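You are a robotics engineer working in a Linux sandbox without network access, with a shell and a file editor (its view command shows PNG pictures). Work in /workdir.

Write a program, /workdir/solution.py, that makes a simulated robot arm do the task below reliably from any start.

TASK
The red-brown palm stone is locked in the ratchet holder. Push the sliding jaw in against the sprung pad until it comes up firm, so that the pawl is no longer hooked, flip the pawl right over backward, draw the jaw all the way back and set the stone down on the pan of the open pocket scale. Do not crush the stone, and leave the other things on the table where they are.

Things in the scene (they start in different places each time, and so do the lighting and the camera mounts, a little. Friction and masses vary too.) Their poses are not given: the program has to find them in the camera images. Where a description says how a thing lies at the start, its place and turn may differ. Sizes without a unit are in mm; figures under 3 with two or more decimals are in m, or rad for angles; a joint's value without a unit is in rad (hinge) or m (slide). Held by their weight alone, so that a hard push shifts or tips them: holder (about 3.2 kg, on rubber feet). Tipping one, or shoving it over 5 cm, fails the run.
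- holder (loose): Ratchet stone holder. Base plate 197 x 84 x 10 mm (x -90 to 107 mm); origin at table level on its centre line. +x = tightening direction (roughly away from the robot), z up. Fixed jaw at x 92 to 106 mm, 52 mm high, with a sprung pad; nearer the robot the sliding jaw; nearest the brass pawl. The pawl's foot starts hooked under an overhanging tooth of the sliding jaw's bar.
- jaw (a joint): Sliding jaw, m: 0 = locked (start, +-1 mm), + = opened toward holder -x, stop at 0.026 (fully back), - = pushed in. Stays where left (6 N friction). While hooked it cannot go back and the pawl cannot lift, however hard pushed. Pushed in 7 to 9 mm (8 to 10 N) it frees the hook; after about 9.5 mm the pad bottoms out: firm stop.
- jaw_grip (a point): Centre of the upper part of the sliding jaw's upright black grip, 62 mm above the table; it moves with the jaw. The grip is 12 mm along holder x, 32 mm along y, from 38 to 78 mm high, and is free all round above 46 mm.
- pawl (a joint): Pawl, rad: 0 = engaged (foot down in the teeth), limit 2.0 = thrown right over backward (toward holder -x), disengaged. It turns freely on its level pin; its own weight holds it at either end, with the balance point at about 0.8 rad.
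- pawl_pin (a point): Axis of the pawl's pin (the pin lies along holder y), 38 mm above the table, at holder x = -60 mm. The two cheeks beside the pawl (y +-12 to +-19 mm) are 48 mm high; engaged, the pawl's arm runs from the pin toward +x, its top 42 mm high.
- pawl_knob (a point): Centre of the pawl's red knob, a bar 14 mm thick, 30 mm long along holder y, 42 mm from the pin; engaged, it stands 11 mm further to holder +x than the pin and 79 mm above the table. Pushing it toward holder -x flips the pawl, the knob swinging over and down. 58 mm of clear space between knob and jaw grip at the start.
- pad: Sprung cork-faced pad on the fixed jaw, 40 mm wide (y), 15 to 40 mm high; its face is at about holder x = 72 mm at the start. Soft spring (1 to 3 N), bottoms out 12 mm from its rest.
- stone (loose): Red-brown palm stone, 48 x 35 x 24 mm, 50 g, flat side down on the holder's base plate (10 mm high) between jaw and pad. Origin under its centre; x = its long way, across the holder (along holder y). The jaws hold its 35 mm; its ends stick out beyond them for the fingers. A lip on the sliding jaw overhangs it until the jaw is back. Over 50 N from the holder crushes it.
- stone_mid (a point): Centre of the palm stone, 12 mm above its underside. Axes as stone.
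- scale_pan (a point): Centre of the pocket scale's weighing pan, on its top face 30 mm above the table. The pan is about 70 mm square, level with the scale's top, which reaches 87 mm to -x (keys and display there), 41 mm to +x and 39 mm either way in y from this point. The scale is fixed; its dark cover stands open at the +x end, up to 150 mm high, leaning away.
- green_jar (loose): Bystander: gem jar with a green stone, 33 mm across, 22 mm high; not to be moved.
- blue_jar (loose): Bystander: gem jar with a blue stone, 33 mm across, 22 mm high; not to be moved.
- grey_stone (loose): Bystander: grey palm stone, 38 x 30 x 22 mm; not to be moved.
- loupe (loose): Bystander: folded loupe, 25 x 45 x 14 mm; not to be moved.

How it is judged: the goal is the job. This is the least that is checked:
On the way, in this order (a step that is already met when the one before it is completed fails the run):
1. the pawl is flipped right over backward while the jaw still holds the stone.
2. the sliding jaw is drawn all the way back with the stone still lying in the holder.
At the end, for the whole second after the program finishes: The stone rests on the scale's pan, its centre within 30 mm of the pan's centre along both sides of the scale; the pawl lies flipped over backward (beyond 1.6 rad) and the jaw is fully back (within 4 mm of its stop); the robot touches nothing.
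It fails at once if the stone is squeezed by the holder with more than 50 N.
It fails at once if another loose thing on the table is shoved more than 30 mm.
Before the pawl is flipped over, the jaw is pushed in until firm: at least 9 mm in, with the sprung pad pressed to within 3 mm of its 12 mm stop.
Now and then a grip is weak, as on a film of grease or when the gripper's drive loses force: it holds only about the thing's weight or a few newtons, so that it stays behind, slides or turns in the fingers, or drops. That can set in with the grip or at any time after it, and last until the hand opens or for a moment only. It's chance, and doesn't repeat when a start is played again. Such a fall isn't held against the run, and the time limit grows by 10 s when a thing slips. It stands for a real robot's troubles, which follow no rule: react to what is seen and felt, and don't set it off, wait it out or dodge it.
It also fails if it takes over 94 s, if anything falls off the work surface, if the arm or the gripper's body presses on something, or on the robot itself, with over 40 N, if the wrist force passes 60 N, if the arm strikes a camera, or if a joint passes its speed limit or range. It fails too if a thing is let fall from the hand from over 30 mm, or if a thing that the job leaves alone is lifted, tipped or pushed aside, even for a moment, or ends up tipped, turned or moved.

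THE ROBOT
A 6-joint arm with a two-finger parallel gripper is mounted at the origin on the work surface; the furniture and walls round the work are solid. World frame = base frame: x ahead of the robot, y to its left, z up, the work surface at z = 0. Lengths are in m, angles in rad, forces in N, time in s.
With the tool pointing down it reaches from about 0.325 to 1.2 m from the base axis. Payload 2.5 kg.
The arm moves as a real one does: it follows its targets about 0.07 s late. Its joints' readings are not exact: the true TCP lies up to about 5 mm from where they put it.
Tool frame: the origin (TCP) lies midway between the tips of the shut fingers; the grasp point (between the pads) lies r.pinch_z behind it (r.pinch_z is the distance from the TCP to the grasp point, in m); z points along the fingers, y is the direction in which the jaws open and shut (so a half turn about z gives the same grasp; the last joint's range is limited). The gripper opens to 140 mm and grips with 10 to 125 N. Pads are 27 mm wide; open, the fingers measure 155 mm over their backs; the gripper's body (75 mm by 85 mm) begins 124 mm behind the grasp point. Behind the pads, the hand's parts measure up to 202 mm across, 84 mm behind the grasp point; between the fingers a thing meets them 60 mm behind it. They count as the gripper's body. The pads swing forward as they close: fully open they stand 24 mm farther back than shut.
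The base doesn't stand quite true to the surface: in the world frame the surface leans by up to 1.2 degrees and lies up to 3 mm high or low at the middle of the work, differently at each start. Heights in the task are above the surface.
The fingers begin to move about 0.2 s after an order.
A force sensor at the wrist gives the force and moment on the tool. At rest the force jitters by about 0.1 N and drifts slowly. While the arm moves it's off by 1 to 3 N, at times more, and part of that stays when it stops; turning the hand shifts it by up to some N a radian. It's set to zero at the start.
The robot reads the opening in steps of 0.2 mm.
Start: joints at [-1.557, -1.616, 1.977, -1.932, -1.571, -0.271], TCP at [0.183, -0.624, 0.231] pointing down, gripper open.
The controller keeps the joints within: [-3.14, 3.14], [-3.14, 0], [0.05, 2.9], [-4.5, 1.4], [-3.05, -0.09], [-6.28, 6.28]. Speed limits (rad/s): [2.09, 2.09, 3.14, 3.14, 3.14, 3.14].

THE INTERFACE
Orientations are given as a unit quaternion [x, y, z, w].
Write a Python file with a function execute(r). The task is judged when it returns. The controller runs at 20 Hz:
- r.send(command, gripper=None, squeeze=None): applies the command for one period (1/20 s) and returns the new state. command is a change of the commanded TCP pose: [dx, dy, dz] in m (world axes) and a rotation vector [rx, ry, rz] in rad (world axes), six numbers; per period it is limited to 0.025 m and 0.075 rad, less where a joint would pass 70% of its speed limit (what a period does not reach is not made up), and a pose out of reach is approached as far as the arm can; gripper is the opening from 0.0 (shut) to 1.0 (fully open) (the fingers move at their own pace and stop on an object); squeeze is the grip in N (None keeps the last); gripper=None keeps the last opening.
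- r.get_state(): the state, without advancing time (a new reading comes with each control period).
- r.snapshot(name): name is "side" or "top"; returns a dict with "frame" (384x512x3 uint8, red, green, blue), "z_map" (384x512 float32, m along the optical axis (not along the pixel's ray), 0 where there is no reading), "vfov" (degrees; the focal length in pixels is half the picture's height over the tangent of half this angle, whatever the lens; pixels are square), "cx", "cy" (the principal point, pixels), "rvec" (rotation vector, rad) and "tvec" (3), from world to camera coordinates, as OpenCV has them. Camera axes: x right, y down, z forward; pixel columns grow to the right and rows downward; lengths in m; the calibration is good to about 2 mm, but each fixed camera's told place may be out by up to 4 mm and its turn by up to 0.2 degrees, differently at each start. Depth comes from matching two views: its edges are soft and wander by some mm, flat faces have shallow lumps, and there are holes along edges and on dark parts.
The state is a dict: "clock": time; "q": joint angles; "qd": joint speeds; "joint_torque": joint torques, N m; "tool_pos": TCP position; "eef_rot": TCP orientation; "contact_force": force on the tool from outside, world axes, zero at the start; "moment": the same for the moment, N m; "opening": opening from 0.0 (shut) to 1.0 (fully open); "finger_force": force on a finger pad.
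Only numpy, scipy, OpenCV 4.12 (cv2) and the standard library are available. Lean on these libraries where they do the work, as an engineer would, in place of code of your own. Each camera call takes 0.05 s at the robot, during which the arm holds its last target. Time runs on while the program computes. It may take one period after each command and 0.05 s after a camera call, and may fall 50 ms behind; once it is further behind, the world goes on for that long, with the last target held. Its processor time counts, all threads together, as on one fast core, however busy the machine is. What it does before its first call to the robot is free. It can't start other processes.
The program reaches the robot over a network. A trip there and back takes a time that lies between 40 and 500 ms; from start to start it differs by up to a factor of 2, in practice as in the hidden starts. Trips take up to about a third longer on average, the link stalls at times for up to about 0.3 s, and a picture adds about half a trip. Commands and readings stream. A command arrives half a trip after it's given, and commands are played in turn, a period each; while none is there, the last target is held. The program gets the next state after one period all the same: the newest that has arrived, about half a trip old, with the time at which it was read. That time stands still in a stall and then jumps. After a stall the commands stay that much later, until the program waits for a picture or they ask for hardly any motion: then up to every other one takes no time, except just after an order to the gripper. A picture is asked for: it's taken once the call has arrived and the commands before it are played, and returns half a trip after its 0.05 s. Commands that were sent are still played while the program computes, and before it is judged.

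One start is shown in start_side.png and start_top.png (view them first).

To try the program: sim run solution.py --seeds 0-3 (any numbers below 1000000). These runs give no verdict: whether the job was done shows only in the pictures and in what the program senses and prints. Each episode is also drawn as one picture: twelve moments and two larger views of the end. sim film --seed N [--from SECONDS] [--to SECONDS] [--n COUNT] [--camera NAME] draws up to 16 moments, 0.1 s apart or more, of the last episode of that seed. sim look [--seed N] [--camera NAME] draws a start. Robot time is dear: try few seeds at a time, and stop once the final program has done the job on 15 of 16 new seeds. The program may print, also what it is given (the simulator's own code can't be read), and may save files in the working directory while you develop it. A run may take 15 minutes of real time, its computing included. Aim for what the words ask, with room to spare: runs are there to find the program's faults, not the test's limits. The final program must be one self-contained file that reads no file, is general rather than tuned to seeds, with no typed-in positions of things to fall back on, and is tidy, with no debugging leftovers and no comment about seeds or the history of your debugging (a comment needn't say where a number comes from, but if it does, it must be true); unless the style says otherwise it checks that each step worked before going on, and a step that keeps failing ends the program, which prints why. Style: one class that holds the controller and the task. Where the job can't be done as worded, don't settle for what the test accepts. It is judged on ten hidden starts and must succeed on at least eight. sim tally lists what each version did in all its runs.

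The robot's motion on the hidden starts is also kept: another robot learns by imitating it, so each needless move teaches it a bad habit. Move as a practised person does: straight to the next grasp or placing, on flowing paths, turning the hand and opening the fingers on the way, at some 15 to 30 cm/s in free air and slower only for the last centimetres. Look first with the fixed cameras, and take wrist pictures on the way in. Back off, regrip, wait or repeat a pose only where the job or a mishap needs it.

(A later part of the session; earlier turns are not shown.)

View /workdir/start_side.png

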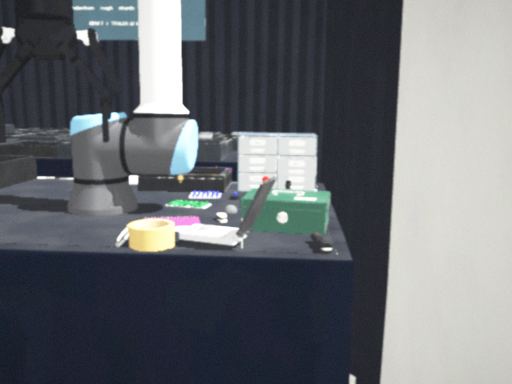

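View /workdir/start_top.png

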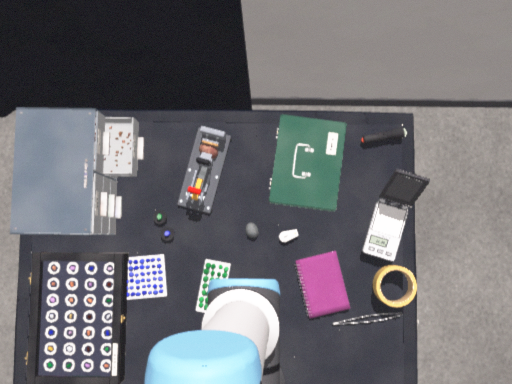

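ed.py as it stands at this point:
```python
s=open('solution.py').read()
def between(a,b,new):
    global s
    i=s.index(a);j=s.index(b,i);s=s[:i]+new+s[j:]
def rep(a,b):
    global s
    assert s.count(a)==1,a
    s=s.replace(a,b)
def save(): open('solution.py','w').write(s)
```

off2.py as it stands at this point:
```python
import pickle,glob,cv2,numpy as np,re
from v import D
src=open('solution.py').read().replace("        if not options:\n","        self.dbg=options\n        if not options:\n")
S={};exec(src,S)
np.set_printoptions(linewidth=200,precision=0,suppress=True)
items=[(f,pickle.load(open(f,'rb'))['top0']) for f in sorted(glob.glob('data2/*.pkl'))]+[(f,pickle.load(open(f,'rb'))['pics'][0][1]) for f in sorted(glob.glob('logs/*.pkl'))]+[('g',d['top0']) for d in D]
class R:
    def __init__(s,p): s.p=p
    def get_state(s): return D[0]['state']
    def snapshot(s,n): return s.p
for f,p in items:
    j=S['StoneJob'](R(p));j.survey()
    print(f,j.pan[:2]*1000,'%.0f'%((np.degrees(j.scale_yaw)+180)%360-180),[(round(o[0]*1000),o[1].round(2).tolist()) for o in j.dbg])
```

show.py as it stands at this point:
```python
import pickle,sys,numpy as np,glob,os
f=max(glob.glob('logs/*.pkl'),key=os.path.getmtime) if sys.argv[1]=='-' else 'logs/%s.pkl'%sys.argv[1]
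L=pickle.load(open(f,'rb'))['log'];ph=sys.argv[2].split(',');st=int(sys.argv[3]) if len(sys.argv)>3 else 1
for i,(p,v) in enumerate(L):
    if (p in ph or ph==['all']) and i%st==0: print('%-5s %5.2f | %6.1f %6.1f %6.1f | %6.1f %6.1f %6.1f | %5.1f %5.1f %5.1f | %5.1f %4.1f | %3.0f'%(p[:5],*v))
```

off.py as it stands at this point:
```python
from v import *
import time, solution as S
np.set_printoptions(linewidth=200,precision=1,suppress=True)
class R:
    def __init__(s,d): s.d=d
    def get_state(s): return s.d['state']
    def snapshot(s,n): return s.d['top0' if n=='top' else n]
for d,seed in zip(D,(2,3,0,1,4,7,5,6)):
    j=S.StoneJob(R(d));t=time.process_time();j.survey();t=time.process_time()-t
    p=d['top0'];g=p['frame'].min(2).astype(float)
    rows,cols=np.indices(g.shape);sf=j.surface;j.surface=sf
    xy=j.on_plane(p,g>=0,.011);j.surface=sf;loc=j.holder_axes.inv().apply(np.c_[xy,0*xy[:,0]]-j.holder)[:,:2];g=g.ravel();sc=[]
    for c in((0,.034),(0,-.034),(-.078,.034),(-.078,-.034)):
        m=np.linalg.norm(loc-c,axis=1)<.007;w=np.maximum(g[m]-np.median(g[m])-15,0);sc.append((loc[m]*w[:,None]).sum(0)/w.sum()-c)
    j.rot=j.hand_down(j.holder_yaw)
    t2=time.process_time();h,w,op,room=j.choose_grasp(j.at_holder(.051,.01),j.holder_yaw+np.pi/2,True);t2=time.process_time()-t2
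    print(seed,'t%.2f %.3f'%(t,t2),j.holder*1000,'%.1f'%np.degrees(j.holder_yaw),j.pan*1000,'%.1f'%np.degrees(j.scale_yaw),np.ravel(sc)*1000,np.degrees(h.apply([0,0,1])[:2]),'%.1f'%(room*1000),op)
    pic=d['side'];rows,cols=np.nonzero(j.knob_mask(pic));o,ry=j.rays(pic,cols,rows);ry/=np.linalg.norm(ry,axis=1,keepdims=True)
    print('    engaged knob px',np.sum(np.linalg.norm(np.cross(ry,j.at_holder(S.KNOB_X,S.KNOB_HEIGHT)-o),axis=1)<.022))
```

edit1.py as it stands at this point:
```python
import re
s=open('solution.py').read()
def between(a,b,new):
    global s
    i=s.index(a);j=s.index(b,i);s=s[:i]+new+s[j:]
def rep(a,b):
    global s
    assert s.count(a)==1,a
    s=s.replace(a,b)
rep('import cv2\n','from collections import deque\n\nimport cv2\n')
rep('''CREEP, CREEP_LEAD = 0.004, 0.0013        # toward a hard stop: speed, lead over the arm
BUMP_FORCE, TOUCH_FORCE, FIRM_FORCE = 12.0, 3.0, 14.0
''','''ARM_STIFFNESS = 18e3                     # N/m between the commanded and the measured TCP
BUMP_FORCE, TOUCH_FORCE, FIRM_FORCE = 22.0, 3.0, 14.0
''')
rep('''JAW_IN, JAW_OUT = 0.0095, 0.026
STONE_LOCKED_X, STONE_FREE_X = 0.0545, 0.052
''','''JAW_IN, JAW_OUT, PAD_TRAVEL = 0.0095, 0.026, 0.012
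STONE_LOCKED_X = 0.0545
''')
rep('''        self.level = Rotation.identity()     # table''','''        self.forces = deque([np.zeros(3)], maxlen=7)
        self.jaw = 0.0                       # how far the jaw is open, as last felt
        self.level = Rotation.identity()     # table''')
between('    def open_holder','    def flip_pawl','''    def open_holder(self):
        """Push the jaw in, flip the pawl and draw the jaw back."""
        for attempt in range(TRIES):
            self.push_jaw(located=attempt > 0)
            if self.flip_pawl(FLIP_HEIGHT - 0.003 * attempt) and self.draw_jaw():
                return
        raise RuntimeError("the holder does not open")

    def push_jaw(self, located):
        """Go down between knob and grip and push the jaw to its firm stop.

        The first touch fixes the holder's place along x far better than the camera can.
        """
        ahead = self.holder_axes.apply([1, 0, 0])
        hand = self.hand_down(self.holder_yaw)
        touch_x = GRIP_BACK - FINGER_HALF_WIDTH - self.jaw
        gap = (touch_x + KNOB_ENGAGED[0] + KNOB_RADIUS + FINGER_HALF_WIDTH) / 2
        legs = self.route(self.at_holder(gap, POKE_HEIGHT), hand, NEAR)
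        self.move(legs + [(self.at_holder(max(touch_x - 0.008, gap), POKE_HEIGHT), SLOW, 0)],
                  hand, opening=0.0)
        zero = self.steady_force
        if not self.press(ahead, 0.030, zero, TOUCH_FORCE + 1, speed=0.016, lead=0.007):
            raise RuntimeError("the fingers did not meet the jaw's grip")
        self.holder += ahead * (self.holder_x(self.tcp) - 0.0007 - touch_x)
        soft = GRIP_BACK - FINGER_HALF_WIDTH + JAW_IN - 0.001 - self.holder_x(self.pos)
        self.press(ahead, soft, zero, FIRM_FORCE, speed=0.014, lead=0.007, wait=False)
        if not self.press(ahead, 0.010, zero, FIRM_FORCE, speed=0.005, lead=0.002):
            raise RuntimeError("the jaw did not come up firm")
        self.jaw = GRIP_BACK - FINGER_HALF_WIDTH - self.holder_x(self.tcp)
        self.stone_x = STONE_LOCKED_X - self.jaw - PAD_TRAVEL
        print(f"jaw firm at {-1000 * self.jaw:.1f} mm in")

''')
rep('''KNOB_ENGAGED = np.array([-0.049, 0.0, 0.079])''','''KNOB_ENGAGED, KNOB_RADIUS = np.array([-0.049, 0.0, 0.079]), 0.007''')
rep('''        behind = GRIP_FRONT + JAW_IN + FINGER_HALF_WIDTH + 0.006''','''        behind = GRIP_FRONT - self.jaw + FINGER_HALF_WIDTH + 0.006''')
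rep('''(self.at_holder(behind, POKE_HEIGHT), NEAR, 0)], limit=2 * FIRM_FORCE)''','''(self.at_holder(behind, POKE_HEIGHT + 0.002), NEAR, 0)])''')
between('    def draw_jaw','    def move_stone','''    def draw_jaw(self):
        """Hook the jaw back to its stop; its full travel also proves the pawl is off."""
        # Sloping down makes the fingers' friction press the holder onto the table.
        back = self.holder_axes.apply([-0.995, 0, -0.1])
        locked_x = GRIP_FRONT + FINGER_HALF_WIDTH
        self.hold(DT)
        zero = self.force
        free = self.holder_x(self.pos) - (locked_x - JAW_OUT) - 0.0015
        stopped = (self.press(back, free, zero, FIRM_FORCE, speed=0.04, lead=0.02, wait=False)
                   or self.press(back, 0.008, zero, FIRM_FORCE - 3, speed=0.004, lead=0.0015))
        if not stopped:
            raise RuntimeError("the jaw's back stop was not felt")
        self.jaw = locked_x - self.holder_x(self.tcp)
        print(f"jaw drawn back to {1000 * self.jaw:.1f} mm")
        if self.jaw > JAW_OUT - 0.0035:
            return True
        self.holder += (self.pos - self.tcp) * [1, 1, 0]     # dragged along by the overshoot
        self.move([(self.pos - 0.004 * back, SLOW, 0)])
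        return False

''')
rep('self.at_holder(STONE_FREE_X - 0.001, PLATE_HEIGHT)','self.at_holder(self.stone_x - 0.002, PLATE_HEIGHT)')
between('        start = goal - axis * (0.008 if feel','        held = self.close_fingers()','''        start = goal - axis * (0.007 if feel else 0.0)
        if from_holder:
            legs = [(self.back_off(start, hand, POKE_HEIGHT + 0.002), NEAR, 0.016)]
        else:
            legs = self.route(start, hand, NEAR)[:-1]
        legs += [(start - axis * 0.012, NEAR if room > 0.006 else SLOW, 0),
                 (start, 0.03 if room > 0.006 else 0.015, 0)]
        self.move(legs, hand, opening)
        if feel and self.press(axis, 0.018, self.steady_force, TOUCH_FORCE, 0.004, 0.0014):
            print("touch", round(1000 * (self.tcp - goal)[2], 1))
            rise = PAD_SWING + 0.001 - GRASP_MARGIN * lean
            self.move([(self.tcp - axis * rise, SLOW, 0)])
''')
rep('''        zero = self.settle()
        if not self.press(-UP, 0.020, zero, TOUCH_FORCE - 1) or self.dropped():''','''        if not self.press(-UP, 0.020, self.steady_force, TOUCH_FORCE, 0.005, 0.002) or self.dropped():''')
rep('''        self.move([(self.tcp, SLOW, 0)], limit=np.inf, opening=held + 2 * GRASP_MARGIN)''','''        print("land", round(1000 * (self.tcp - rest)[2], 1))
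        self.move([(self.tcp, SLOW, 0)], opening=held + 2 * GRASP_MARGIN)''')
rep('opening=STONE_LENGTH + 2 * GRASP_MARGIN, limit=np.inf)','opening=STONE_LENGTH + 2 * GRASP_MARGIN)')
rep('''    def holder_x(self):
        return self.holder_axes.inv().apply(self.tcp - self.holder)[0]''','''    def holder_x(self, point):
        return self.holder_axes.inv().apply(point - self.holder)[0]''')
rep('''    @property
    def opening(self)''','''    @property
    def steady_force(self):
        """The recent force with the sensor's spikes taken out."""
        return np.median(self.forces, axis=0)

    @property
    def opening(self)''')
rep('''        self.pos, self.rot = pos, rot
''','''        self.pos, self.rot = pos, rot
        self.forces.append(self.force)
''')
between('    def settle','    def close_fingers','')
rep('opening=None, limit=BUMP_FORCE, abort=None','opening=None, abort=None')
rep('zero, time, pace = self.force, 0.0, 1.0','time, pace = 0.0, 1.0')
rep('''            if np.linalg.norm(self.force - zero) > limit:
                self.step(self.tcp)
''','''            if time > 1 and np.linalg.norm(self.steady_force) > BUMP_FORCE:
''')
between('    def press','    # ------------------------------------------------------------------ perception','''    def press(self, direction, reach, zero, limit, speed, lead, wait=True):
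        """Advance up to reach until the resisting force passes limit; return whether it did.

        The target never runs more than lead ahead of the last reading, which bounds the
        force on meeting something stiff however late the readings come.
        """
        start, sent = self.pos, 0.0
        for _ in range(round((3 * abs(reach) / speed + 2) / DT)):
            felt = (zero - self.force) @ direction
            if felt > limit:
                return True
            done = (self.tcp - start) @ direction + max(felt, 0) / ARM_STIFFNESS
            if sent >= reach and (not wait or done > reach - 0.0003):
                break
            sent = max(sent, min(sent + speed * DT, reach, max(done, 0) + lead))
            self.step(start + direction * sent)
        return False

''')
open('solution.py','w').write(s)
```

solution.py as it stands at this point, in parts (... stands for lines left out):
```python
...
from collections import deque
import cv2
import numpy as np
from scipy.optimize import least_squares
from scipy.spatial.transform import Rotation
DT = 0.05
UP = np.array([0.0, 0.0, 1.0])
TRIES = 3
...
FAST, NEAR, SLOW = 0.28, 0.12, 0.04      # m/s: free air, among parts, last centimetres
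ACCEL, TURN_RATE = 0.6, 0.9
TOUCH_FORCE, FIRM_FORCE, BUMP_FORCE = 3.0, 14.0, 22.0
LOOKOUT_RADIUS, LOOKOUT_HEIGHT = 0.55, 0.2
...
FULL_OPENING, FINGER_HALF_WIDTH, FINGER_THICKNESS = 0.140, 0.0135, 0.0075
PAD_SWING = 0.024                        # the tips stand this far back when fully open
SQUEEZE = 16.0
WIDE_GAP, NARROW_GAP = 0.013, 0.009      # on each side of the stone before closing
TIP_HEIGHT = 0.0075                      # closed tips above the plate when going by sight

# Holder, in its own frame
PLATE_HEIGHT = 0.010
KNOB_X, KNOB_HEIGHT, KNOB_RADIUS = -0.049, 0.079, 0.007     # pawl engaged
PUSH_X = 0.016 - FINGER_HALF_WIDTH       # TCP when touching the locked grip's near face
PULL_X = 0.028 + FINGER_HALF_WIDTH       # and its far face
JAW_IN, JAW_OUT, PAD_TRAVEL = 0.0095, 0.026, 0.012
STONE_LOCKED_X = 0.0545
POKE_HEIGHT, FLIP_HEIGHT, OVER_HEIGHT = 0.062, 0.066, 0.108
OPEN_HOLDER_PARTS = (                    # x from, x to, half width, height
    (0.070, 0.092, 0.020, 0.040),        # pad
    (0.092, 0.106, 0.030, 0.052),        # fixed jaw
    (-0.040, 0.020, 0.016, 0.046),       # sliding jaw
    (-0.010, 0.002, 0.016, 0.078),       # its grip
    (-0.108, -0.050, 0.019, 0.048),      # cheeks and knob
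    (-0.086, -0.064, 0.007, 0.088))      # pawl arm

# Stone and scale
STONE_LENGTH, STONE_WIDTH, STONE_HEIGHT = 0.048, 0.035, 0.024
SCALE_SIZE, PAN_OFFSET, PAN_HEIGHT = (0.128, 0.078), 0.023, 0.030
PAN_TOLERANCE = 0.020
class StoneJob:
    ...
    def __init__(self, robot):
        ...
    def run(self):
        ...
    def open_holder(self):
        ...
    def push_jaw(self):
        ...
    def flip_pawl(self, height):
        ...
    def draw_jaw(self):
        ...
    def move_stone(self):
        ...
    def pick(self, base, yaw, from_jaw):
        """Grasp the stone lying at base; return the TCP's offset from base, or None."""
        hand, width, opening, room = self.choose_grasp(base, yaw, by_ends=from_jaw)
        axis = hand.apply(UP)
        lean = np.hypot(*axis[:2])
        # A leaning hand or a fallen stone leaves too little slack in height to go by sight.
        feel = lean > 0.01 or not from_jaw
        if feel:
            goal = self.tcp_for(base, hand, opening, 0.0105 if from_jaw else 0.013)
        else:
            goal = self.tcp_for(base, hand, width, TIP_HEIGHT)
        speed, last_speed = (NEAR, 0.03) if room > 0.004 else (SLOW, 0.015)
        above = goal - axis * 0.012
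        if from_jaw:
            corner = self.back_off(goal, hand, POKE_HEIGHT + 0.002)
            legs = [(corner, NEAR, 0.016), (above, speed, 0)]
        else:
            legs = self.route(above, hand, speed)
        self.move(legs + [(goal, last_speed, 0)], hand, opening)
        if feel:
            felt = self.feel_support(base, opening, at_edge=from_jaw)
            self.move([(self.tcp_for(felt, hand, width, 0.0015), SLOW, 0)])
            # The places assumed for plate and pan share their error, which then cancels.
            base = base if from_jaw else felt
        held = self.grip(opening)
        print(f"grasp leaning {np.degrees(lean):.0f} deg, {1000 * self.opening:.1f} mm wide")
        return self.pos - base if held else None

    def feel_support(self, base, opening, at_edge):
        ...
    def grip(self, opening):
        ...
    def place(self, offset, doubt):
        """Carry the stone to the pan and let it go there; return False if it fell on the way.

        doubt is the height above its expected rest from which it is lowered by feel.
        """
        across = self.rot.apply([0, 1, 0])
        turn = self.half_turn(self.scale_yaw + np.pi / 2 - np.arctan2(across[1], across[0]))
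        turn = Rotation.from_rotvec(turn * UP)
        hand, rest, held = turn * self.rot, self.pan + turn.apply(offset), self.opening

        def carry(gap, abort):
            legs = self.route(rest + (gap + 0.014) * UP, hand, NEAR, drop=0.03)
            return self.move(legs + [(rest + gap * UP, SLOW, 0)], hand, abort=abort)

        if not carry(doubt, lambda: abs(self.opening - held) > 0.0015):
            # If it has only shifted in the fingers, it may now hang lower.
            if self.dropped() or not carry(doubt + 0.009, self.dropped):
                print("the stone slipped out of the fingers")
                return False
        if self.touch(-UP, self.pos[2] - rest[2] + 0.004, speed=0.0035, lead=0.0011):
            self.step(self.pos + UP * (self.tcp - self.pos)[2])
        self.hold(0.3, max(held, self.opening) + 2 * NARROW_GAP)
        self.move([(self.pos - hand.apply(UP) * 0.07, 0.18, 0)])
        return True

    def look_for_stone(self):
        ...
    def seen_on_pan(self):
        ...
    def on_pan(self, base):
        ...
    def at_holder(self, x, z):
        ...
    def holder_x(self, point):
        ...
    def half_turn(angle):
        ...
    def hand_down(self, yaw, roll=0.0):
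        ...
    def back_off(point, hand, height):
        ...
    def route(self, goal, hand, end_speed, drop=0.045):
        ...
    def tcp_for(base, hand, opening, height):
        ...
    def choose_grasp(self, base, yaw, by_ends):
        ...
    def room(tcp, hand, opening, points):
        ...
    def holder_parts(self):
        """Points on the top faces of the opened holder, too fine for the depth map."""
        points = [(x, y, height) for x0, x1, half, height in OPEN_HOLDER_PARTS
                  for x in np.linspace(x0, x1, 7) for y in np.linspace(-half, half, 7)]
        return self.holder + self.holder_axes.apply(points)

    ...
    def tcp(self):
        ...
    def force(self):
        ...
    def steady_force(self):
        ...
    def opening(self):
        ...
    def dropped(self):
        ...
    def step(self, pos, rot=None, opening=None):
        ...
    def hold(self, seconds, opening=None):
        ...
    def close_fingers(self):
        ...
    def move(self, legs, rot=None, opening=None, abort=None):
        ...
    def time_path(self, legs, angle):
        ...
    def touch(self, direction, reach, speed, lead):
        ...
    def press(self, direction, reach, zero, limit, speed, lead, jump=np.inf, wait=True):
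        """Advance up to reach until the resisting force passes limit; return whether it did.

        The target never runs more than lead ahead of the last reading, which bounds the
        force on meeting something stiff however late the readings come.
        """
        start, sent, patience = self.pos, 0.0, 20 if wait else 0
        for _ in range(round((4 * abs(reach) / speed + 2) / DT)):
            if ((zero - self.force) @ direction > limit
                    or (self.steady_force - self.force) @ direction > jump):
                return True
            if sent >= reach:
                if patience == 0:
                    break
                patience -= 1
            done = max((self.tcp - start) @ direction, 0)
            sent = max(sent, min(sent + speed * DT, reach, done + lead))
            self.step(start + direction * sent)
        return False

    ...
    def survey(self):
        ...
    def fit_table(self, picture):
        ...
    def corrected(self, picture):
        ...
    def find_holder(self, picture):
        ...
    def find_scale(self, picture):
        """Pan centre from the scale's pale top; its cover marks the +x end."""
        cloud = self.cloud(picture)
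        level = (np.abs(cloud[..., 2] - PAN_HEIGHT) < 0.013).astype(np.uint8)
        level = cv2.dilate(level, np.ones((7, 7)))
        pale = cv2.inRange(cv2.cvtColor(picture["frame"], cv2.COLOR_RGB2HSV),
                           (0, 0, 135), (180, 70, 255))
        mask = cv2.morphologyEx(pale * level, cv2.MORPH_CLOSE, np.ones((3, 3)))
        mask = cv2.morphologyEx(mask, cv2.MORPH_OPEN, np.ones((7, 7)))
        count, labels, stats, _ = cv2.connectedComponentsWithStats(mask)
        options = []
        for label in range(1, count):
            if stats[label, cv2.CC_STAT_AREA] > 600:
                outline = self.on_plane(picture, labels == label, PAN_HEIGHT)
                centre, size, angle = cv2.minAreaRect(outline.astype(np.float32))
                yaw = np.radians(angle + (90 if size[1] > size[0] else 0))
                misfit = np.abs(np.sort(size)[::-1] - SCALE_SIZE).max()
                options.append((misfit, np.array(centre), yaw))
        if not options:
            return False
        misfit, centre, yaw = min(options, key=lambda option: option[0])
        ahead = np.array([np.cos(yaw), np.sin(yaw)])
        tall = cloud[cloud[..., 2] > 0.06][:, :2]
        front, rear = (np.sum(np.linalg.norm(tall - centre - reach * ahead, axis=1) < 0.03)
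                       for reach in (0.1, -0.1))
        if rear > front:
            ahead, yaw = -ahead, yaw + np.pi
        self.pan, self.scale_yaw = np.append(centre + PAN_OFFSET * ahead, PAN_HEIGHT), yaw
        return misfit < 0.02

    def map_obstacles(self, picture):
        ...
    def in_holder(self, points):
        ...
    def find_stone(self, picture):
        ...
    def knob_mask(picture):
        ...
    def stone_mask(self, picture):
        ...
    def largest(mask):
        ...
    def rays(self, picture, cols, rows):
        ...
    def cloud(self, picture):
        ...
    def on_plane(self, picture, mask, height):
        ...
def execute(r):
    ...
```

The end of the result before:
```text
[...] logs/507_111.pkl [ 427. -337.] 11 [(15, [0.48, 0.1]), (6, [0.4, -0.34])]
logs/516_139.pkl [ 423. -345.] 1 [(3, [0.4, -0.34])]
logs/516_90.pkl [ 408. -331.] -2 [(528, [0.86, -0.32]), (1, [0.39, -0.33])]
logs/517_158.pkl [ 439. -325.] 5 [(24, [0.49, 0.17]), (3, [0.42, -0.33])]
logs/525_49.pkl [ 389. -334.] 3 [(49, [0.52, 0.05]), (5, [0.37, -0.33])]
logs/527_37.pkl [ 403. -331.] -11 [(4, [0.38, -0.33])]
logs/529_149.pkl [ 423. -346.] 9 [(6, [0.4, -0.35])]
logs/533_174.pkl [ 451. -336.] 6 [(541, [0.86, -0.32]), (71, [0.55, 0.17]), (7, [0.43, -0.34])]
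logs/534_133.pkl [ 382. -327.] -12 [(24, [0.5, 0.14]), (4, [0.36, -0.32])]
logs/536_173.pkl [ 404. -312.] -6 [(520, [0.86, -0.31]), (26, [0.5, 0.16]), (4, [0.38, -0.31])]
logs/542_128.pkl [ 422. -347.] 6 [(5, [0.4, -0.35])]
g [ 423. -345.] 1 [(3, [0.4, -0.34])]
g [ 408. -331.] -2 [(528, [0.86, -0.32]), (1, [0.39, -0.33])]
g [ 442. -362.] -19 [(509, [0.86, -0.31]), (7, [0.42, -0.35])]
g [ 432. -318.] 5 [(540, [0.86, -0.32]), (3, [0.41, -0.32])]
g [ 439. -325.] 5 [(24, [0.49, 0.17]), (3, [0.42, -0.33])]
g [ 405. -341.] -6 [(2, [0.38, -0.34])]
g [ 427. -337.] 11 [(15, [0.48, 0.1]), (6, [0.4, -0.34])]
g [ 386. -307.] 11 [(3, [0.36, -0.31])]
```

```bash
cd /workdir; cat > edit8.py <<'E'
from ed import *
rep('''                options.append((misfit, np.array(centre), yaw))
''','''                # In bright light the holder looks just as pale and about as large.
                if not self.in_holder(np.append(centre, 0.0)):
                    options.append((misfit, np.array(centre), yaw))
''')
rep('return misfit < 0.02\n','return misfit < 0.02 and max(front, rear) > 100\n')
save()
E
python3 edit8.py; sed -i 's/^S={};/src=src.replace("        if rear > front","        print(front,rear,end=\\" \\")\\n        if rear > front")\nS={};/' off2.py; python3 off2.py | cut -c1-62 | paste - -
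cat solution.py tail_log.py > dev.py; for s in 2008 2013 2010 2011 2014; do sim run dev.py --seeds $s | grep -v -e '^    \[' -e drawn, -e '^1 run'; done
```

```text
0 554 data2/46271.pkl [ 406. -321.] -7 [(515, [0.86, -0.31]), 	461 0 data2/5222.pkl [ 390. -346.] 11 [(516, [0.86, -0.31]), (
0 576 data2/59573.pkl [ 425. -345.] -10 [(507, [0.86, -0.31]),	542 0 data2/64488.pkl [ 442. -351.] 7 [(561, [0.85, -0.34]), (
0 510 data2/65692.pkl [ 417. -363.] -10 [(562, [0.86, -0.33]),	0 561 data2/74470.pkl [ 400. -332.] -2 [(8, [0.38, -0.33])]
581 0 data2/76507.pkl [ 430. -333.] 5 [(555, [0.86, -0.33]), (	0 481 data2/76885.pkl [ 391. -338.] -10 [(549, [0.87, -0.33]),
506 0 data2/92694.pkl [ 441. -333.] 7 [(508, [0.86, -0.3]), (8	456 0 data2/92907.pkl [ 392. -310.] 7 [(530, [0.86, -0.32]), (
443 0 data2/95178.pkl [ 391. -303.] 11 [(522, [0.86, -0.31]), 	0 612 data2/98677.pkl [ 441. -318.] -15 [(4, [0.42, -0.31])]
566 0 logs/468_133.pkl [ 437. -346.] 3 [(538, [0.86, -0.31]), 	0 587 logs/476_192.pkl [ 449. -338.] -13 [(5, [0.43, -0.33])]
0 587 logs/477_193.pkl [ 449. -338.] -13 [(5, [0.43, -0.33])]	0 474 logs/478_195.pkl [ 387. -317.] -7 [(2, [0.36, -0.31])]
523 0 logs/485_78.pkl [ 432. -318.] 5 [(540, [0.86, -0.32]), (	501 0 logs/485_84.pkl [ 440. -333.] 4 [(576, [0.86, -0.34]), (
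0 543 logs/499_146.pkl [ 442. -362.] -19 [(509, [0.86, -0.31])	0 570 logs/502_200.pkl [ 405. -341.] -6 [(2, [0.38, -0.34])]
0 570 logs/502_202.pkl [ 405. -341.] -6 [(2, [0.38, -0.34])]	0 549 logs/505_37.pkl [ 412. -315.] -15 [(5, [0.39, -0.31])]
438 0 logs/506_175.pkl [ 386. -307.] 11 [(3, [0.36, -0.31])]	523 0 logs/507_111.pkl [ 427. -337.] 11 [(6, [0.4, -0.34])]
537 0 logs/516_139.pkl [ 423. -345.] 1 [(3, [0.4, -0.34])]	0 493 logs/516_90.pkl [ 408. -331.] -2 [(528, [0.86, -0.32]), 
538 0 logs/517_158.pkl [ 439. -325.] 5 [(3, [0.42, -0.33])]	485 0 logs/525_49.pkl [ 389. -334.] 3 [(5, [0.37, -0.33])]
0 583 logs/527_37.pkl [ 403. -331.] -11 [(4, [0.38, -0.33])]	527 0 logs/529_149.pkl [ 423. -346.] 9 [(6, [0.4, -0.35])]
545 0 logs/533_174.pkl [ 451. -336.] 6 [(541, [0.86, -0.32]), 	0 532 logs/534_133.pkl [ 382. -327.] -12 [(4, [0.36, -0.32])]
0 525 logs/536_173.pkl [ 404. -312.] -6 [(520, [0.86, -0.31]),	539 0 logs/542_128.pkl [ 422. -347.] 6 [(5, [0.4, -0.35])]
537 0 g [ 423. -345.] 1 [(3, [0.4, -0.34])]	0 493 g [ 408. -331.] -2 [(528, [0.86, -0.32]), (1, [0.39, -0.
0 543 g [ 442. -362.] -19 [(509, [0.86, -0.31]), (7, [0.42, -0	523 0 g [ 432. -318.] 5 [(540, [0.86, -0.32]), (3, [0.41, -0.3
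538 0 g [ 439. -325.] 5 [(3, [0.42, -0.33])]	0 570 g [ 405. -341.] -6 [(2, [0.38, -0.34])]
523 0 g [ 427. -337.] 11 [(6, [0.4, -0.34])]	438 0 g [ 386. -307.] 11 [(3, [0.36, -0.31])]
seed 2008: ran (22.34 s)
  peaks (forces smoothed over 0.04 s; joint_speed as a share of its limit): {'wrist_N': 31.79, 'joint_speed': 0.33}
  printed:
    jaw firm, 12.3 mm in
    jaw drawn back to 27.3 mm
    grasp leaning 0 deg, 43.8 mm wide
      touch True after 4.7
    stone seen at [-5. -4. -9.] mm from the pan's centre
    key 495_80 yaw -16 dx 2.8 seen-prior 0.1
seed 2013: ran (21.62 s)
  peaks (forces smoothed over 0.04 s; joint_speed as a share of its limit): {'wrist_N': 31.48, 'joint_speed': 0.33}
  printed:
    jaw firm, 13.9 mm in
    jaw drawn back to 25.7 mm
    grasp leaning 0 deg, 45.7 mm wide
      touch True after 4.3
    stone seen at [-1.  2. -3.] mm from the pan's centre
    key 498_98 yaw 1 dx -0.3 seen-prior -3.1
seed 2010: ran (22.77 s)
  peaks (forces smoothed over 0.04 s; joint_speed as a share of its limit): {'wrist_N': 31.83, 'joint_speed': 0.38}
  printed:
    jaw firm, 12.6 mm in
    jaw drawn back to 27.0 mm
    grasp leaning 0 deg, 43.3 mm wide
      touch True after 3.3
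    stone seen at [-2. -1. -1.] mm from the pan's centre
    key 450_163 yaw 7 dx 5.9 seen-prior 1.2
seed 2011: ran (32.16 s)
  peaks (forces smoothed over 0.04 s; joint_speed as a share of its limit): {'wrist_N': 30.76, 'joint_speed': 0.31}
  printed:
    jaw firm, 12.4 mm in
    jaw drawn back to 27.0 mm
    grasp leaning 0 deg, 44.9 mm wide
    the stone slipped out of the fingers
    stone seen at [ 76. 408. -20.] mm from the pan's centre
      touch True after 11.6
    grasp leaning 0 deg, 31.4 mm wide
      touch True after -3.9
    stone seen at [-5. -4. -8.] mm from the pan's centre
    key 533_47 yaw -8 dx 1.8 seen-prior -7.9
seed 2014: ran (21.58 s)
  peaks (forces smoothed over 0.04 s; joint_speed as a share of its limit): {'wrist_N': 29.47, 'joint_speed': 0.33}
  printed:
    jaw firm, 13.6 mm in
    jaw drawn back to 25.8 mm
    grasp leaning 0 deg, 44.9 mm wide
      touch True after 5.4
    stone seen at [-2. -4. -4.] mm from the pan's centre
    key 483_55 yaw 14 dx 3.4 seen-prior -3.6
```

```bash
cd /workdir; python3 show.py 533_47 all 1 | awk '($2>13.2&&$2<15.2)||($2>29.3&&$2<31.2)'; python3 show.py 533_47 place 1 | tail -108 | head -22;  python3 - <<'E'
import pickle,cv2,numpy as np
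P=pickle.load(open('logs/533_47.pkl','rb'))['pics']
cv2.imwrite('a.png',np.hstack([cv2.resize(P[i][1]['frame'][95:215,170:280,::-1],None,fx=5,fy=5,interpolation=cv2.INTER_CUBIC) for i in(0,2)]))
E
```

View /workdir/a.png

```text
pick  13.21 |   54.7   -0.0   26.7 |   53.3   -0.0   56.2 |  -0.9   1.0   0.6 |  73.9  0.0 |  32
pick  13.28 |   54.7   -0.0   25.2 |   54.2   -0.0   52.7 |  -1.1   0.6  -1.3 |  73.9  0.0 |  29
pick  13.32 |   54.7   -0.0   23.7 |   54.2   -0.0   52.1 |  -1.7   0.8   1.8 |  73.9  0.0 |  29
pick  13.37 |   54.7   -0.0   22.3 |   55.0   -0.0   49.3 |  -0.5   1.1   2.0 |  73.9  0.0 |  29
pick  13.44 |   54.7   -0.0   20.8 |   55.0   -0.0   41.3 |  -1.4   1.7   0.0 |  73.9  0.0 |  29
pick  13.49 |   54.7   -0.0   19.3 |   54.8   -0.0   35.8 |  -1.1   0.8  -0.0 |  73.9  0.0 |  29
pick  13.54 |   54.7   -0.0   17.9 |   54.6    0.0   31.5 |  -1.0   0.4  -0.8 |  73.9  0.0 |  29
pick  13.57 |   54.7   -0.0   16.4 |   54.5    0.0   29.8 |  -0.9   0.7  -1.5 |  73.9  0.0 |  29
pick  13.62 |   54.7   -0.0   15.7 |   54.5    0.0   27.4 |  -0.6  -0.1  -0.2 |  73.9  0.0 |  15
pick  13.68 |   54.7   -0.0   15.7 |   54.6    0.0   25.4 |  -1.0   0.0   0.2 |  73.9  0.0 |   0
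pick  13.75 |   54.7   -0.0   15.7 |   54.7   -0.0   23.5 |  -0.6  -0.1   0.1 |  73.9  0.0 |   0
pick  13.80 |   54.7   -0.0   15.7 |   54.7    0.0   22.0 |  -0.7   0.8  -0.2 |  73.9  0.0 |   0
pick  13.84 |   54.7   -0.0   15.7 |   54.7    0.0   20.8 |  -1.0   0.0   0.3 |  73.9  0.0 |   0
pick  13.89 |   54.7   -0.0   15.7 |   54.7    0.0   19.4 |  -1.5   0.3  -0.2 |  73.9  0.0 |   0
pick  13.95 |   54.7   -0.0   15.7 |   54.7    0.0   17.7 |  -1.3   0.6   0.5 |  73.9  0.0 |   0
pick  13.98 |   54.7   -0.0   15.7 |   54.7    0.0   16.8 |  -1.2  -0.0  -0.4 |  73.9  0.0 |   0
pick  14.03 |   54.7   -0.0   15.7 |   54.6    0.0   15.9 |  -1.2   0.1  -0.0 |  73.9  0.0 |   0
pick  14.10 |   54.7   -0.0   15.7 |   54.6    0.0   15.6 |  -1.1   0.4   0.2 |  73.9  0.0 |   0
pick  14.15 |   54.7   -0.0   15.7 |   54.7    0.0   15.6 |  -1.0   0.4   0.3 |  73.9  0.0 |   0
pick  14.19 |   54.7   -0.0   15.7 |   54.7    0.0   15.6 |  -0.8   0.5   0.2 |  73.1  0.0 |   0
pick  14.23 |   54.7   -0.0   15.7 |   54.7    0.0   15.6 |  -1.0   0.5   0.0 |  64.0  0.0 |   0
pick  14.28 |   54.7   -0.0   15.7 |   54.7    0.0   15.6 |  -0.7   2.6   1.2 |  51.7  0.4 |   0
pick  14.35 |   54.7   -0.0   15.7 |   54.9   -0.0   15.8 |  -1.8   0.2   3.3 |  44.9 15.1 |   0
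pick  14.40 |   54.7   -0.0   15.7 |   54.9   -0.0   15.8 |  -1.7   0.4   3.0 |  44.9 15.1 |   0
pick  14.44 |   54.7   -0.0   15.7 |   54.9   -0.0   15.8 |  -1.6   0.2   3.1 |  44.9 15.1 |   0
place 14.49 |   54.7   -0.0   16.4 |   54.9   -0.0   15.8 |  -1.7   0.2   3.1 |  44.9 15.1 |  15
place 14.53 |   54.7   -0.0   18.6 |   55.0   -0.0   15.9 |  -0.7   0.5   4.9 |  43.8 15.6 |  44
place 14.59 |   54.7   -0.0   22.3 |   55.0   -0.0   15.9 |   3.7   0.7   1.4 |  27.7 10.4 |  74
place 14.64 |   54.7   -0.0   26.7 |   55.7   -0.1   16.2 |   6.9  -0.3   1.6 |  25.7 18.1 |  88
place 14.70 |   54.7   -0.0   31.4 |   55.9   -0.1   16.3 |   5.9  -0.4   0.7 |  25.7 16.3 |  93
place 14.75 |   54.7   -0.0   36.0 |   55.9   -0.1   16.3 |   5.9  -0.3   0.6 |  25.7 16.4 |  91
place 14.80 |   54.7   -0.0   40.0 |   55.8   -0.1   16.5 |   5.8  -0.5   4.1 |  25.7 16.2 |  81
place 14.84 |   54.7    0.0   43.2 |   55.9   -0.1   17.4 |   7.0   0.7   3.9 |  25.2 16.1 |  65
place 14.89 |   54.7    0.0   45.4 |   56.0   -0.1   19.6 |   7.0   1.4   3.8 |  24.2 16.1 |  44
place 14.92 |   54.7    0.0   46.5 |   56.0   -0.1   21.2 |   6.7   1.0   4.6 |  23.5 16.1 |  22
place 14.95 |   54.7    0.0   47.3 |   56.0   -0.1   23.8 |   8.1   0.6   6.1 |  21.7 17.1 |  15
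place 15.05 |   54.7    0.0   49.6 |   57.4   -0.2   33.8 |   1.3   0.8   4.1 |   2.5  1.1 |  45
place 15.08 |   54.7    0.0   52.7 |   56.1   -0.1   36.0 |  -1.7   0.5  -0.5 |   0.2  0.0 |  64
place 15.11 |   54.7    0.0   56.4 |   55.5   -0.1   37.6 |  -2.1   0.8  -0.9 |   0.0  0.0 |  73
place 15.16 |   54.7    0.0   60.1 |   55.0   -0.0   41.0 |  -1.5   0.3   0.7 |   0.0  0.0 |  74
place 29.31 |  -77.3 -403.4   45.4 |  -77.0 -403.7   43.9 |   2.5   0.5   7.6 |  31.2 17.3 |  92
place 29.37 |  -77.3 -403.4   45.4 |  -76.9 -403.8   42.5 |   1.6   0.1   5.8 |  31.2 17.3 |   0
place 29.41 |  -77.3 -403.4   45.4 |  -76.9 -403.8   42.0 |   1.6   0.3   5.4 |  31.2 17.3 |   0
place 29.46 |  -77.3 -403.4   45.4 |  -76.9 -403.8   41.7 |   1.5   0.3   5.7 |  31.2 17.3 |   0
place 29.49 |  -77.3 -403.4   45.4 |  -76.9 -403.8   41.6 |   1.5   0.3   5.4 |  31.2 17.3 |   0
place 29.54 |  -77.3 -403.4   45.4 |  -76.9 -403.8   41.5 |   1.6   0.5   5.3 |  31.2 17.2 |   0
place 29.61 |  -77.3 -403.4   45.4 |  -77.3 -403.4   42.8 |  -1.5   0.7  -1.3 |  31.2 16.9 |   0
place 29.66 |  -77.3 -403.4   46.2 |  -77.3 -403.4   44.8 |  -0.4   0.2   0.3 |  31.2 16.8 |  16
place 29.69 |  -77.3 -403.4   48.4 |  -77.2 -403.5   45.4 |  -0.8   0.2  -0.2 |  31.2 16.8 |  43
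place 29.74 |  -77.3 -403.4   52.0 |  -77.2 -403.5   45.5 |  -0.7   0.3  -0.6 |  31.2 16.8 |  73
place 29.82 |  -77.3 -403.4   57.1 |  -77.3 -403.4   45.5 |  -0.7   0.3  -0.0 |  37.1  0.0 | 102
place 29.86 |  -77.3 -403.4   63.6 |  -77.3 -403.4   45.4 |  -0.8   0.5   0.2 |  47.0  0.0 | 130
place 29.86 |  -77.3 -403.4   71.6 |  -77.3 -403.4   45.4 |  -0.8   0.5   0.2 |  47.0  0.0 | 159
place 29.97 |  -77.3 -403.4   80.4 |  -77.4 -403.3   45.9 |  -0.7   0.1  -0.5 |  49.4  0.0 | 176
place 30.01 |  -77.3 -403.4   89.3 |  -77.5 -403.2   46.9 |  -0.6   0.8  -1.0 |  49.4  0.0 | 176
place 30.06 |  -77.3 -403.4   97.2 |  -77.5 -403.2   49.4 |  -0.8   0.5  -0.9 |  49.4  0.0 | 159
place 30.12 |  -77.3 -403.4  103.7 |  -77.5 -403.1   54.3 |  -0.4   0.6  -1.1 |  49.4  0.0 | 130
place 30.17 |  -77.3 -403.4  108.8 |  -77.5 -403.1   60.0 |  -1.0   1.1  -1.2 |  49.4  0.0 | 102
place 30.18 |  -77.3 -403.4  112.5 |  -77.5 -403.1   61.1 |  -0.7   1.2  -1.3 |  49.4  0.0 |  73
place 30.23 |  -77.3 -403.4  114.6 |  -77.5 -403.2   68.5 |  -0.8   0.1  -0.6 |  49.4  0.0 |  43
place 30.32 |  -77.3 -403.4  115.4 |  -77.4 -403.3   84.3 |  -0.7   0.9   0.4 |  49.4  0.0 |  16
place 14.49 |   54.7   -0.0   16.4 |   54.9   -0.0   15.8 |  -1.7   0.2   3.1 |  44.9 15.1 |  15
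place 14.53 |   54.7   -0.0   18.6 |   55.0   -0.0   15.9 |  -0.7   0.5   4.9 |  43.8 15.6 |  44
place 14.59 |   54.7   -0.0   22.3 |   55.0   -0.0   15.9 |   3.7   0.7   1.4 |  27.7 10.4 |  74
place 14.64 |   54.7   -0.0   26.7 |   55.7   -0.1   16.2 |   6.9  -0.3   1.6 |  25.7 18.1 |  88
place 14.70 |   54.7   -0.0   31.4 |   55.9   -0.1   16.3 |   5.9  -0.4   0.7 |  25.7 16.3 |  93
place 14.75 |   54.7   -0.0   36.0 |   55.9   -0.1   16.3 |   5.9  -0.3   0.6 |  25.7 16.4 |  91
place 14.80 |   54.7   -0.0   40.0 |   55.8   -0.1   16.5 |   5.8  -0.5   4.1 |  25.7 16.2 |  81
place 14.84 |   54.7    0.0   43.2 |   55.9   -0.1   17.4 |   7.0   0.7   3.9 |  25.2 16.1 |  65
place 14.89 |   54.7    0.0   45.4 |   56.0   -0.1   19.6 |   7.0   1.4   3.8 |  24.2 16.1 |  44
place 14.92 |   54.7    0.0   46.5 |   56.0   -0.1   21.2 |   6.7   1.0   4.6 |  23.5 16.1 |  22
place 14.95 |   54.7    0.0   47.3 |   56.0   -0.1   23.8 |   8.1   0.6   6.1 |  21.7 17.1 |  15
place 15.05 |   54.7    0.0   49.6 |   57.4   -0.2   33.8 |   1.3   0.8   4.1 |   2.5  1.1 |  45
place 15.08 |   54.7    0.0   52.7 |   56.1   -0.1   36.0 |  -1.7   0.5  -0.5 |   0.2  0.0 |  64
place 15.11 |   54.7    0.0   56.4 |   55.5   -0.1   37.6 |  -2.1   0.8  -0.9 |   0.0  0.0 |  73
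place 15.16 |   54.7    0.0   60.1 |   55.0   -0.0   41.0 |  -1.5   0.3   0.7 |   0.0  0.0 |  74
place 15.22 |   54.7    0.0   63.4 |   54.9   -0.0   44.7 |  -1.1  -0.2   0.9 |   0.0  0.0 |  67
place 15.29 |   54.7   -0.0   66.2 |   54.9   -0.0   46.6 |  -1.1   0.4   0.2 |   0.0  0.0 |  56
place 15.35 |   54.7   -0.0   68.2 |   54.7    0.0   47.9 |  -0.6   0.3  -0.8 |   0.0  0.0 |  40
place 15.40 |   54.7   -0.1   69.2 |   54.6    0.0   50.1 |  -0.8   0.8  -1.3 |   0.0  0.0 |  20
place 26.02 |   39.0   -4.9   12.7 |   39.2   -4.9   12.0 |  -1.5   0.5   2.8 |  31.4 16.9 |  15
place 26.04 |   39.0   -4.9   14.9 |   39.2   -4.9   12.0 |  -1.6   0.5   2.6 |  31.4 16.9 |  44
place 26.09 |   39.0   -4.9   18.5 |   39.2   -4.9   12.0 |  -1.6   0.5   2.8 |  31.4 16.9 |  73
```

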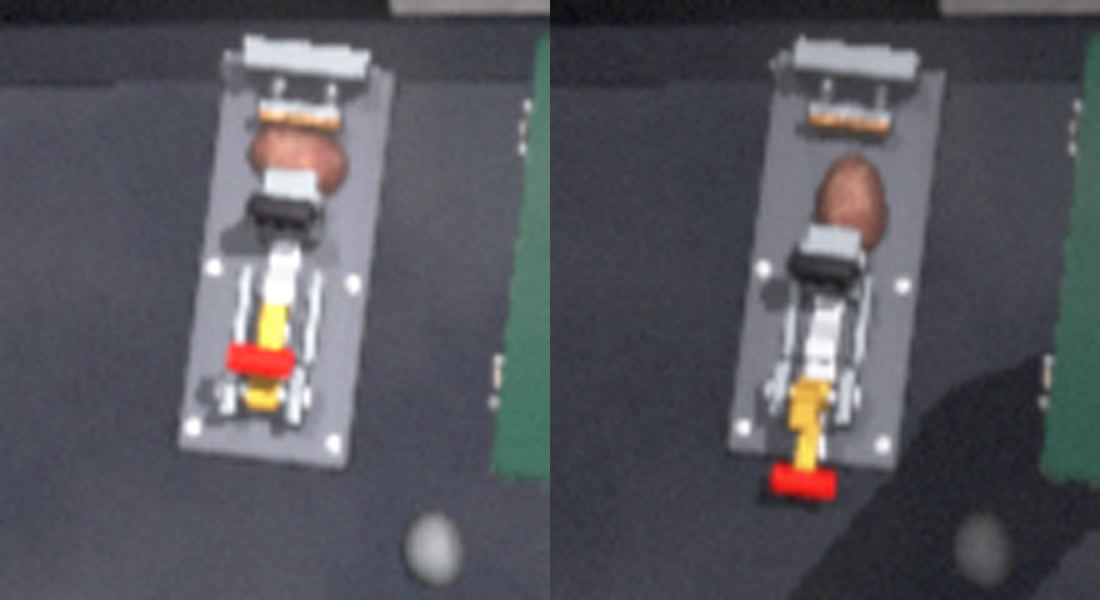

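```bash
cd /workdir; cat > edit9.py <<'E'
from ed import *
rep('''STONE_LOCKED_X = 0.0545
''','''STONE_LOCKED_X = 0.0545
OPEN_LIP_X = 0.020                       # edge of the lip with the jaw drawn back
''')
rep('''    (0.070, 0.092, 0.020, 0.040),        # pad
''','''    (-0.090, 0.107, 0.042, 0.012),       # plate with its screws
    (0.070, 0.092, 0.020, 0.040),        # pad
''')
rep('(-0.040, 0.020, 0.016, 0.046),       # sliding jaw','(-0.040, OPEN_LIP_X, 0.016, 0.046),  # sliding jaw')
rep('''                  for x in np.linspace(x0, x1, 7) for y in np.linspace(-half, half, 7)]''','''                  for x in np.linspace(x0, x1, 2 + int((x1 - x0) / 0.006))
                  for y in np.linspace(-half, half, 2 + int(2 * half / 0.006))]''')
rep('''        return self.pos - base if held else None
''','''        if not held:
            return None
        offset = self.pos - base
        self.clear_lip(base, yaw)
        return offset

    def clear_lip(self, base, yaw):
        """Slide a stone that has spun in under the jaw's lip out from there before lifting."""
        x, y, z = self.holder_axes.inv().apply(base - self.holder)
        skew = yaw - self.holder_yaw
        near_end = x - np.hypot(STONE_LENGTH * np.cos(skew), STONE_WIDTH * np.sin(skew)) / 2
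        slide = OPEN_LIP_X + 0.006 - near_end
        if abs(y) < 0.035 and z < 0.03 and 0 < slide < 0.025:
            print("sliding the stone out from under the lip")
            self.move([(self.pos + self.holder_axes.apply([slide, 0, 0.002]), SLOW, 0)])
''')
rep('''            self.step(self.pos + UP * (self.tcp - self.pos)[2])''','''            self.step(self.pos + UP * min((self.tcp - self.pos)[2], 0.002))     # unload the pan''')
rep('''            if ((zero - self.force) @ direction > limit
                    or (self.steady_force - self.force) @ direction > jump):
                return True
''','''            done = (self.tcp - start) @ direction
            # Readings that still come from the faster move before may hold spikes.
            force = self.force if done > -0.002 else self.steady_force
            if (zero - force) @ direction > limit or (self.steady_force - force) @ direction > jump:
                return True
''')
rep('''            done = max((self.tcp - start) @ direction, 0)
            sent = max(sent, min(sent + speed * DT, reach, done + lead))''','''            sent = max(sent, min(sent + speed * DT, reach, max(done, 0) + lead))''')
save()
E
python3 edit9.py; python3 off.py | grep -v engaged | cut -c1-20,110-
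# harness: after the first grip, turn the stone 90 deg and leave it under the lip, as the natural slips do
cat > spin.py <<'E'

_place=StoneJob.place
def place(self,offset,doubt):
    if getattr(self,'spun',False): return _place(self,offset,doubt)
    self.spun=True; z=self.pos[2]+.0015; R=Rotation.from_rotvec(UP*np.pi/2)*self.rot; R0=self.rot
    self.move([(self.at_holder(.05,.09),NEAR,0)])
    self.move([(self.at_holder(.0,.14)+[0,-.1,0],NEAR,0)],R)
    spot=self.at_holder(.0,0)+[0,-.085,0]; self.move([(spot+UP*.1,NEAR,0),(spot+UP*(z-.004),SLOW,0)])
    self.touch(-UP,.012,.003,.001); self.hold(.6,.064); self.move([(spot+UP*.11,NEAR,0)])
    self.move([(spot+UP*.11+[.001,0,0],NEAR,0)],R0); self.rot_ok=True
    self.pick(spot+UP*0,self.holder_yaw,False); z=self.pos[2]+.0115
    self.move([(self.pos+UP*.11,NEAR,.01),(self.at_holder(.047,.12),NEAR,.01),(self.at_holder(.047,z+.002),SLOW,0),(self.at_holder(.0365,z+.001),.02,0)])
    self.hold(.6,.052); self.move([(self.pos+UP*.08,NEAR,0)])
    return False
StoneJob.place=place
E
cat solution.py spin.py tail_log.py > dev.py; sim run dev.py --seeds 2010; python3 show.py - pick,place 2 | tail -100 | head -34
```

```text
2 t0.07 0.003 [516. -0. -0.] 17.9 0.074
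3 t0.18 0.014 [516.1 [-0.  0.] 17.9 0.074
0 t0.14 0.002 [499.8 [ 0. -0.] 10.9 0.074
1 t0.13 0.014 [485.3[-0. -0.] 17.9 0.074
4 t0.14 0.014 [517. [-0. -0.] 17.9 0.074
7 t0.19 0.014 [503. [-1.4 13.8] -1.0 0.066
5 t0.14 0.014 [508.1 [-0. -0.] 17.9 0.074
6 t0.14 0.014 [506.6[-0. -0.] 7.0 0.066
seed 2010: stopped at 41.83 s: the force at the wrist passed 60 N (41.83 s)
  peaks (forces smoothed over 0.04 s; joint_speed as a share of its limit): {'wrist_N': 62.7, 'joint_speed': 0.38}
  printed:
    [0.0 push_jaw]
    jaw firm, 12.6 mm in
    [6.9 flip_pawl]
    [9.6 draw_jaw]
    jaw drawn back to 27.0 mm
    [12.7 pick]
    grasp leaning 0 deg, 43.3 mm wide
    [14.9 place]
      touch True after 7.6
    [27.3 pick]
      touch True after 14.4
    grasp leaning 0 deg, 46.2 mm wide
    key 450_163 yaw 7 dx 5.9 seen-prior 1.2
seed 2010 drawn, picture: /workdir/pics/film_69_2010.png
1 run
pick  31.77 |   -5.2  -84.3    3.1 |   -5.2  -84.3    3.9 |  -0.5   0.1   0.1 |  73.9  0.0 |   3
pick  31.88 |   -5.2  -84.3    2.9 |   -5.2  -84.3    3.5 |  -0.3  -0.0   0.1 |  73.9  0.0 |   2
pick  31.97 |   -5.2  -84.3    2.6 |   -5.2  -84.3    3.3 |  -0.3   0.1   0.1 |  73.9  0.0 |   3
pick  32.08 |   -5.2  -84.3    2.3 |   -5.2  -84.3    3.1 |  -0.2   0.2   0.2 |  73.9  0.0 |   3
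pick  32.17 |   -5.2  -84.3    2.1 |   -5.2  -84.3    2.9 |  -0.3  -0.1  -0.0 |  73.9  0.0 |   1
pick  32.27 |   -5.2  -84.3    1.9 |   -5.2  -84.3    2.7 |  -0.1   0.0   0.1 |  73.9  0.0 |   2
pick  32.36 |   -5.2  -84.3    1.7 |   -5.2  -84.3    2.4 |  -0.0  -0.1   0.2 |  73.9  0.0 |   2
pick  32.47 |   -5.2  -84.3    1.4 |   -5.2  -84.3    2.2 |   0.1   0.0  -0.3 |  73.9  0.0 |   3
pick  32.56 |   -5.2  -84.3    1.2 |   -5.2  -84.3    2.0 |   0.0  -0.1  -0.0 |  73.9  0.0 |   1
pick  32.66 |   -5.2  -84.3    1.0 |   -5.2  -84.3    1.8 |   0.0   0.1  -0.0 |  73.9  0.0 |   3
pick  32.77 |   -5.2  -84.3    0.8 |   -5.2  -84.3    1.5 |   0.0  -0.2   0.1 |  73.9  0.0 |   2
pick  32.88 |   -5.2  -84.3    0.5 |   -5.2  -84.3    1.3 |   0.1  -0.1  -0.1 |  73.9  0.0 |   3
pick  32.88 |   -5.2  -84.3    0.4 |   -5.2  -84.3    1.3 |   0.1  -0.1  -0.1 |  73.9  0.0 |   0
pick  33.08 |   -5.2  -84.3    0.4 |   -5.2  -84.3    0.9 |  -0.3   0.1  -0.0 |  73.9  0.0 |   0
pick  33.15 |   -5.2  -84.3    0.1 |   -5.2  -84.3    0.8 |  -0.1  -0.1  -0.1 |  73.9  0.0 |   3
pick  33.27 |   -5.2  -84.3   -0.1 |   -5.2  -84.3    0.6 |   0.3   0.1   0.1 |  73.9  0.0 |   1
pick  33.38 |   -5.2  -84.3   -0.4 |   -5.2  -84.3    0.4 |   0.1  -0.3   0.0 |  73.9  0.0 |   3
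pick  33.48 |   -5.2  -84.3   -0.6 |   -5.2  -84.3    0.2 |  -0.1   0.3  -0.3 |  73.9  0.0 |   1
pick  33.56 |   -5.2  -84.3   -0.9 |   -5.2  -84.3   -0.1 |  -0.2  -0.0   0.0 |  73.9  0.0 |   3
pick  33.67 |   -5.2  -84.3   -1.1 |   -5.2  -84.3   -0.4 |  -0.3  -0.2  -0.1 |  73.9  0.0 |   3
pick  33.76 |   -5.2  -84.3   -1.4 |   -5.2  -84.3   -0.6 |  -0.3   0.5   0.2 |  73.9  0.0 |   2
pick  33.87 |   -5.2  -84.3   -1.6 |   -5.2  -84.3   -0.8 |  -0.2   0.2   0.1 |  73.9  0.0 |   2
pick  33.98 |   -5.2  -84.3   -1.9 |   -5.2  -84.3   -1.1 |  -0.3  -0.1   0.0 |  73.9  0.0 |   3
pick  34.05 |   -5.2  -84.3   -2.1 |   -5.2  -84.3   -1.3 |   0.0   0.0   0.3 |  73.9  0.0 |   1
pick  34.15 |   -5.2  -84.3   -2.3 |   -5.2  -84.3   -1.5 |   0.0   0.2   0.2 |  73.9  0.0 |   2
pick  34.27 |   -5.2  -84.3   -2.5 |   -5.2  -84.3   -1.8 |   0.4   0.1   0.3 |  73.9  0.0 |   3
pick  34.38 |   -5.2  -84.3   -2.8 |   -5.2  -84.3   -2.1 |  -0.2   0.1   0.1 |  73.9  0.0 |   3
pick  34.48 |   -5.2  -84.3   -3.1 |   -5.2  -84.3   -2.3 |  -0.2   0.2   0.1 |  73.9  0.0 |   2
pick  34.58 |   -5.2  -84.3   -3.3 |   -5.2  -84.3   -2.5 |  -0.0  -0.0   0.1 |  73.9  0.0 |   2
pick  34.67 |   -5.2  -84.3   -3.5 |   -5.2  -84.3   -2.8 |  -0.0   0.1  -0.1 |  73.9  0.0 |   2
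pick  34.77 |   -5.2  -84.3   -3.8 |   -5.2  -84.3   -3.0 |  -0.3   0.1   0.2 |  73.9  0.0 |   3
pick  34.87 |   -5.2  -84.3   -4.0 |   -5.2  -84.3   -3.2 |  -0.2  -0.0  -0.0 |  73.9  0.0 |   2
pick  34.95 |   -5.2  -84.3   -4.2 |   -5.2  -84.3   -3.4 |  -0.2   0.1   0.2 |  73.9  0.0 |   1
pick  35.08 |   -5.2  -84.3   -4.5 |   -5.2  -84.3   -3.7 |  -0.2   0.1   0.4 |  73.9  0.0 |   3
```

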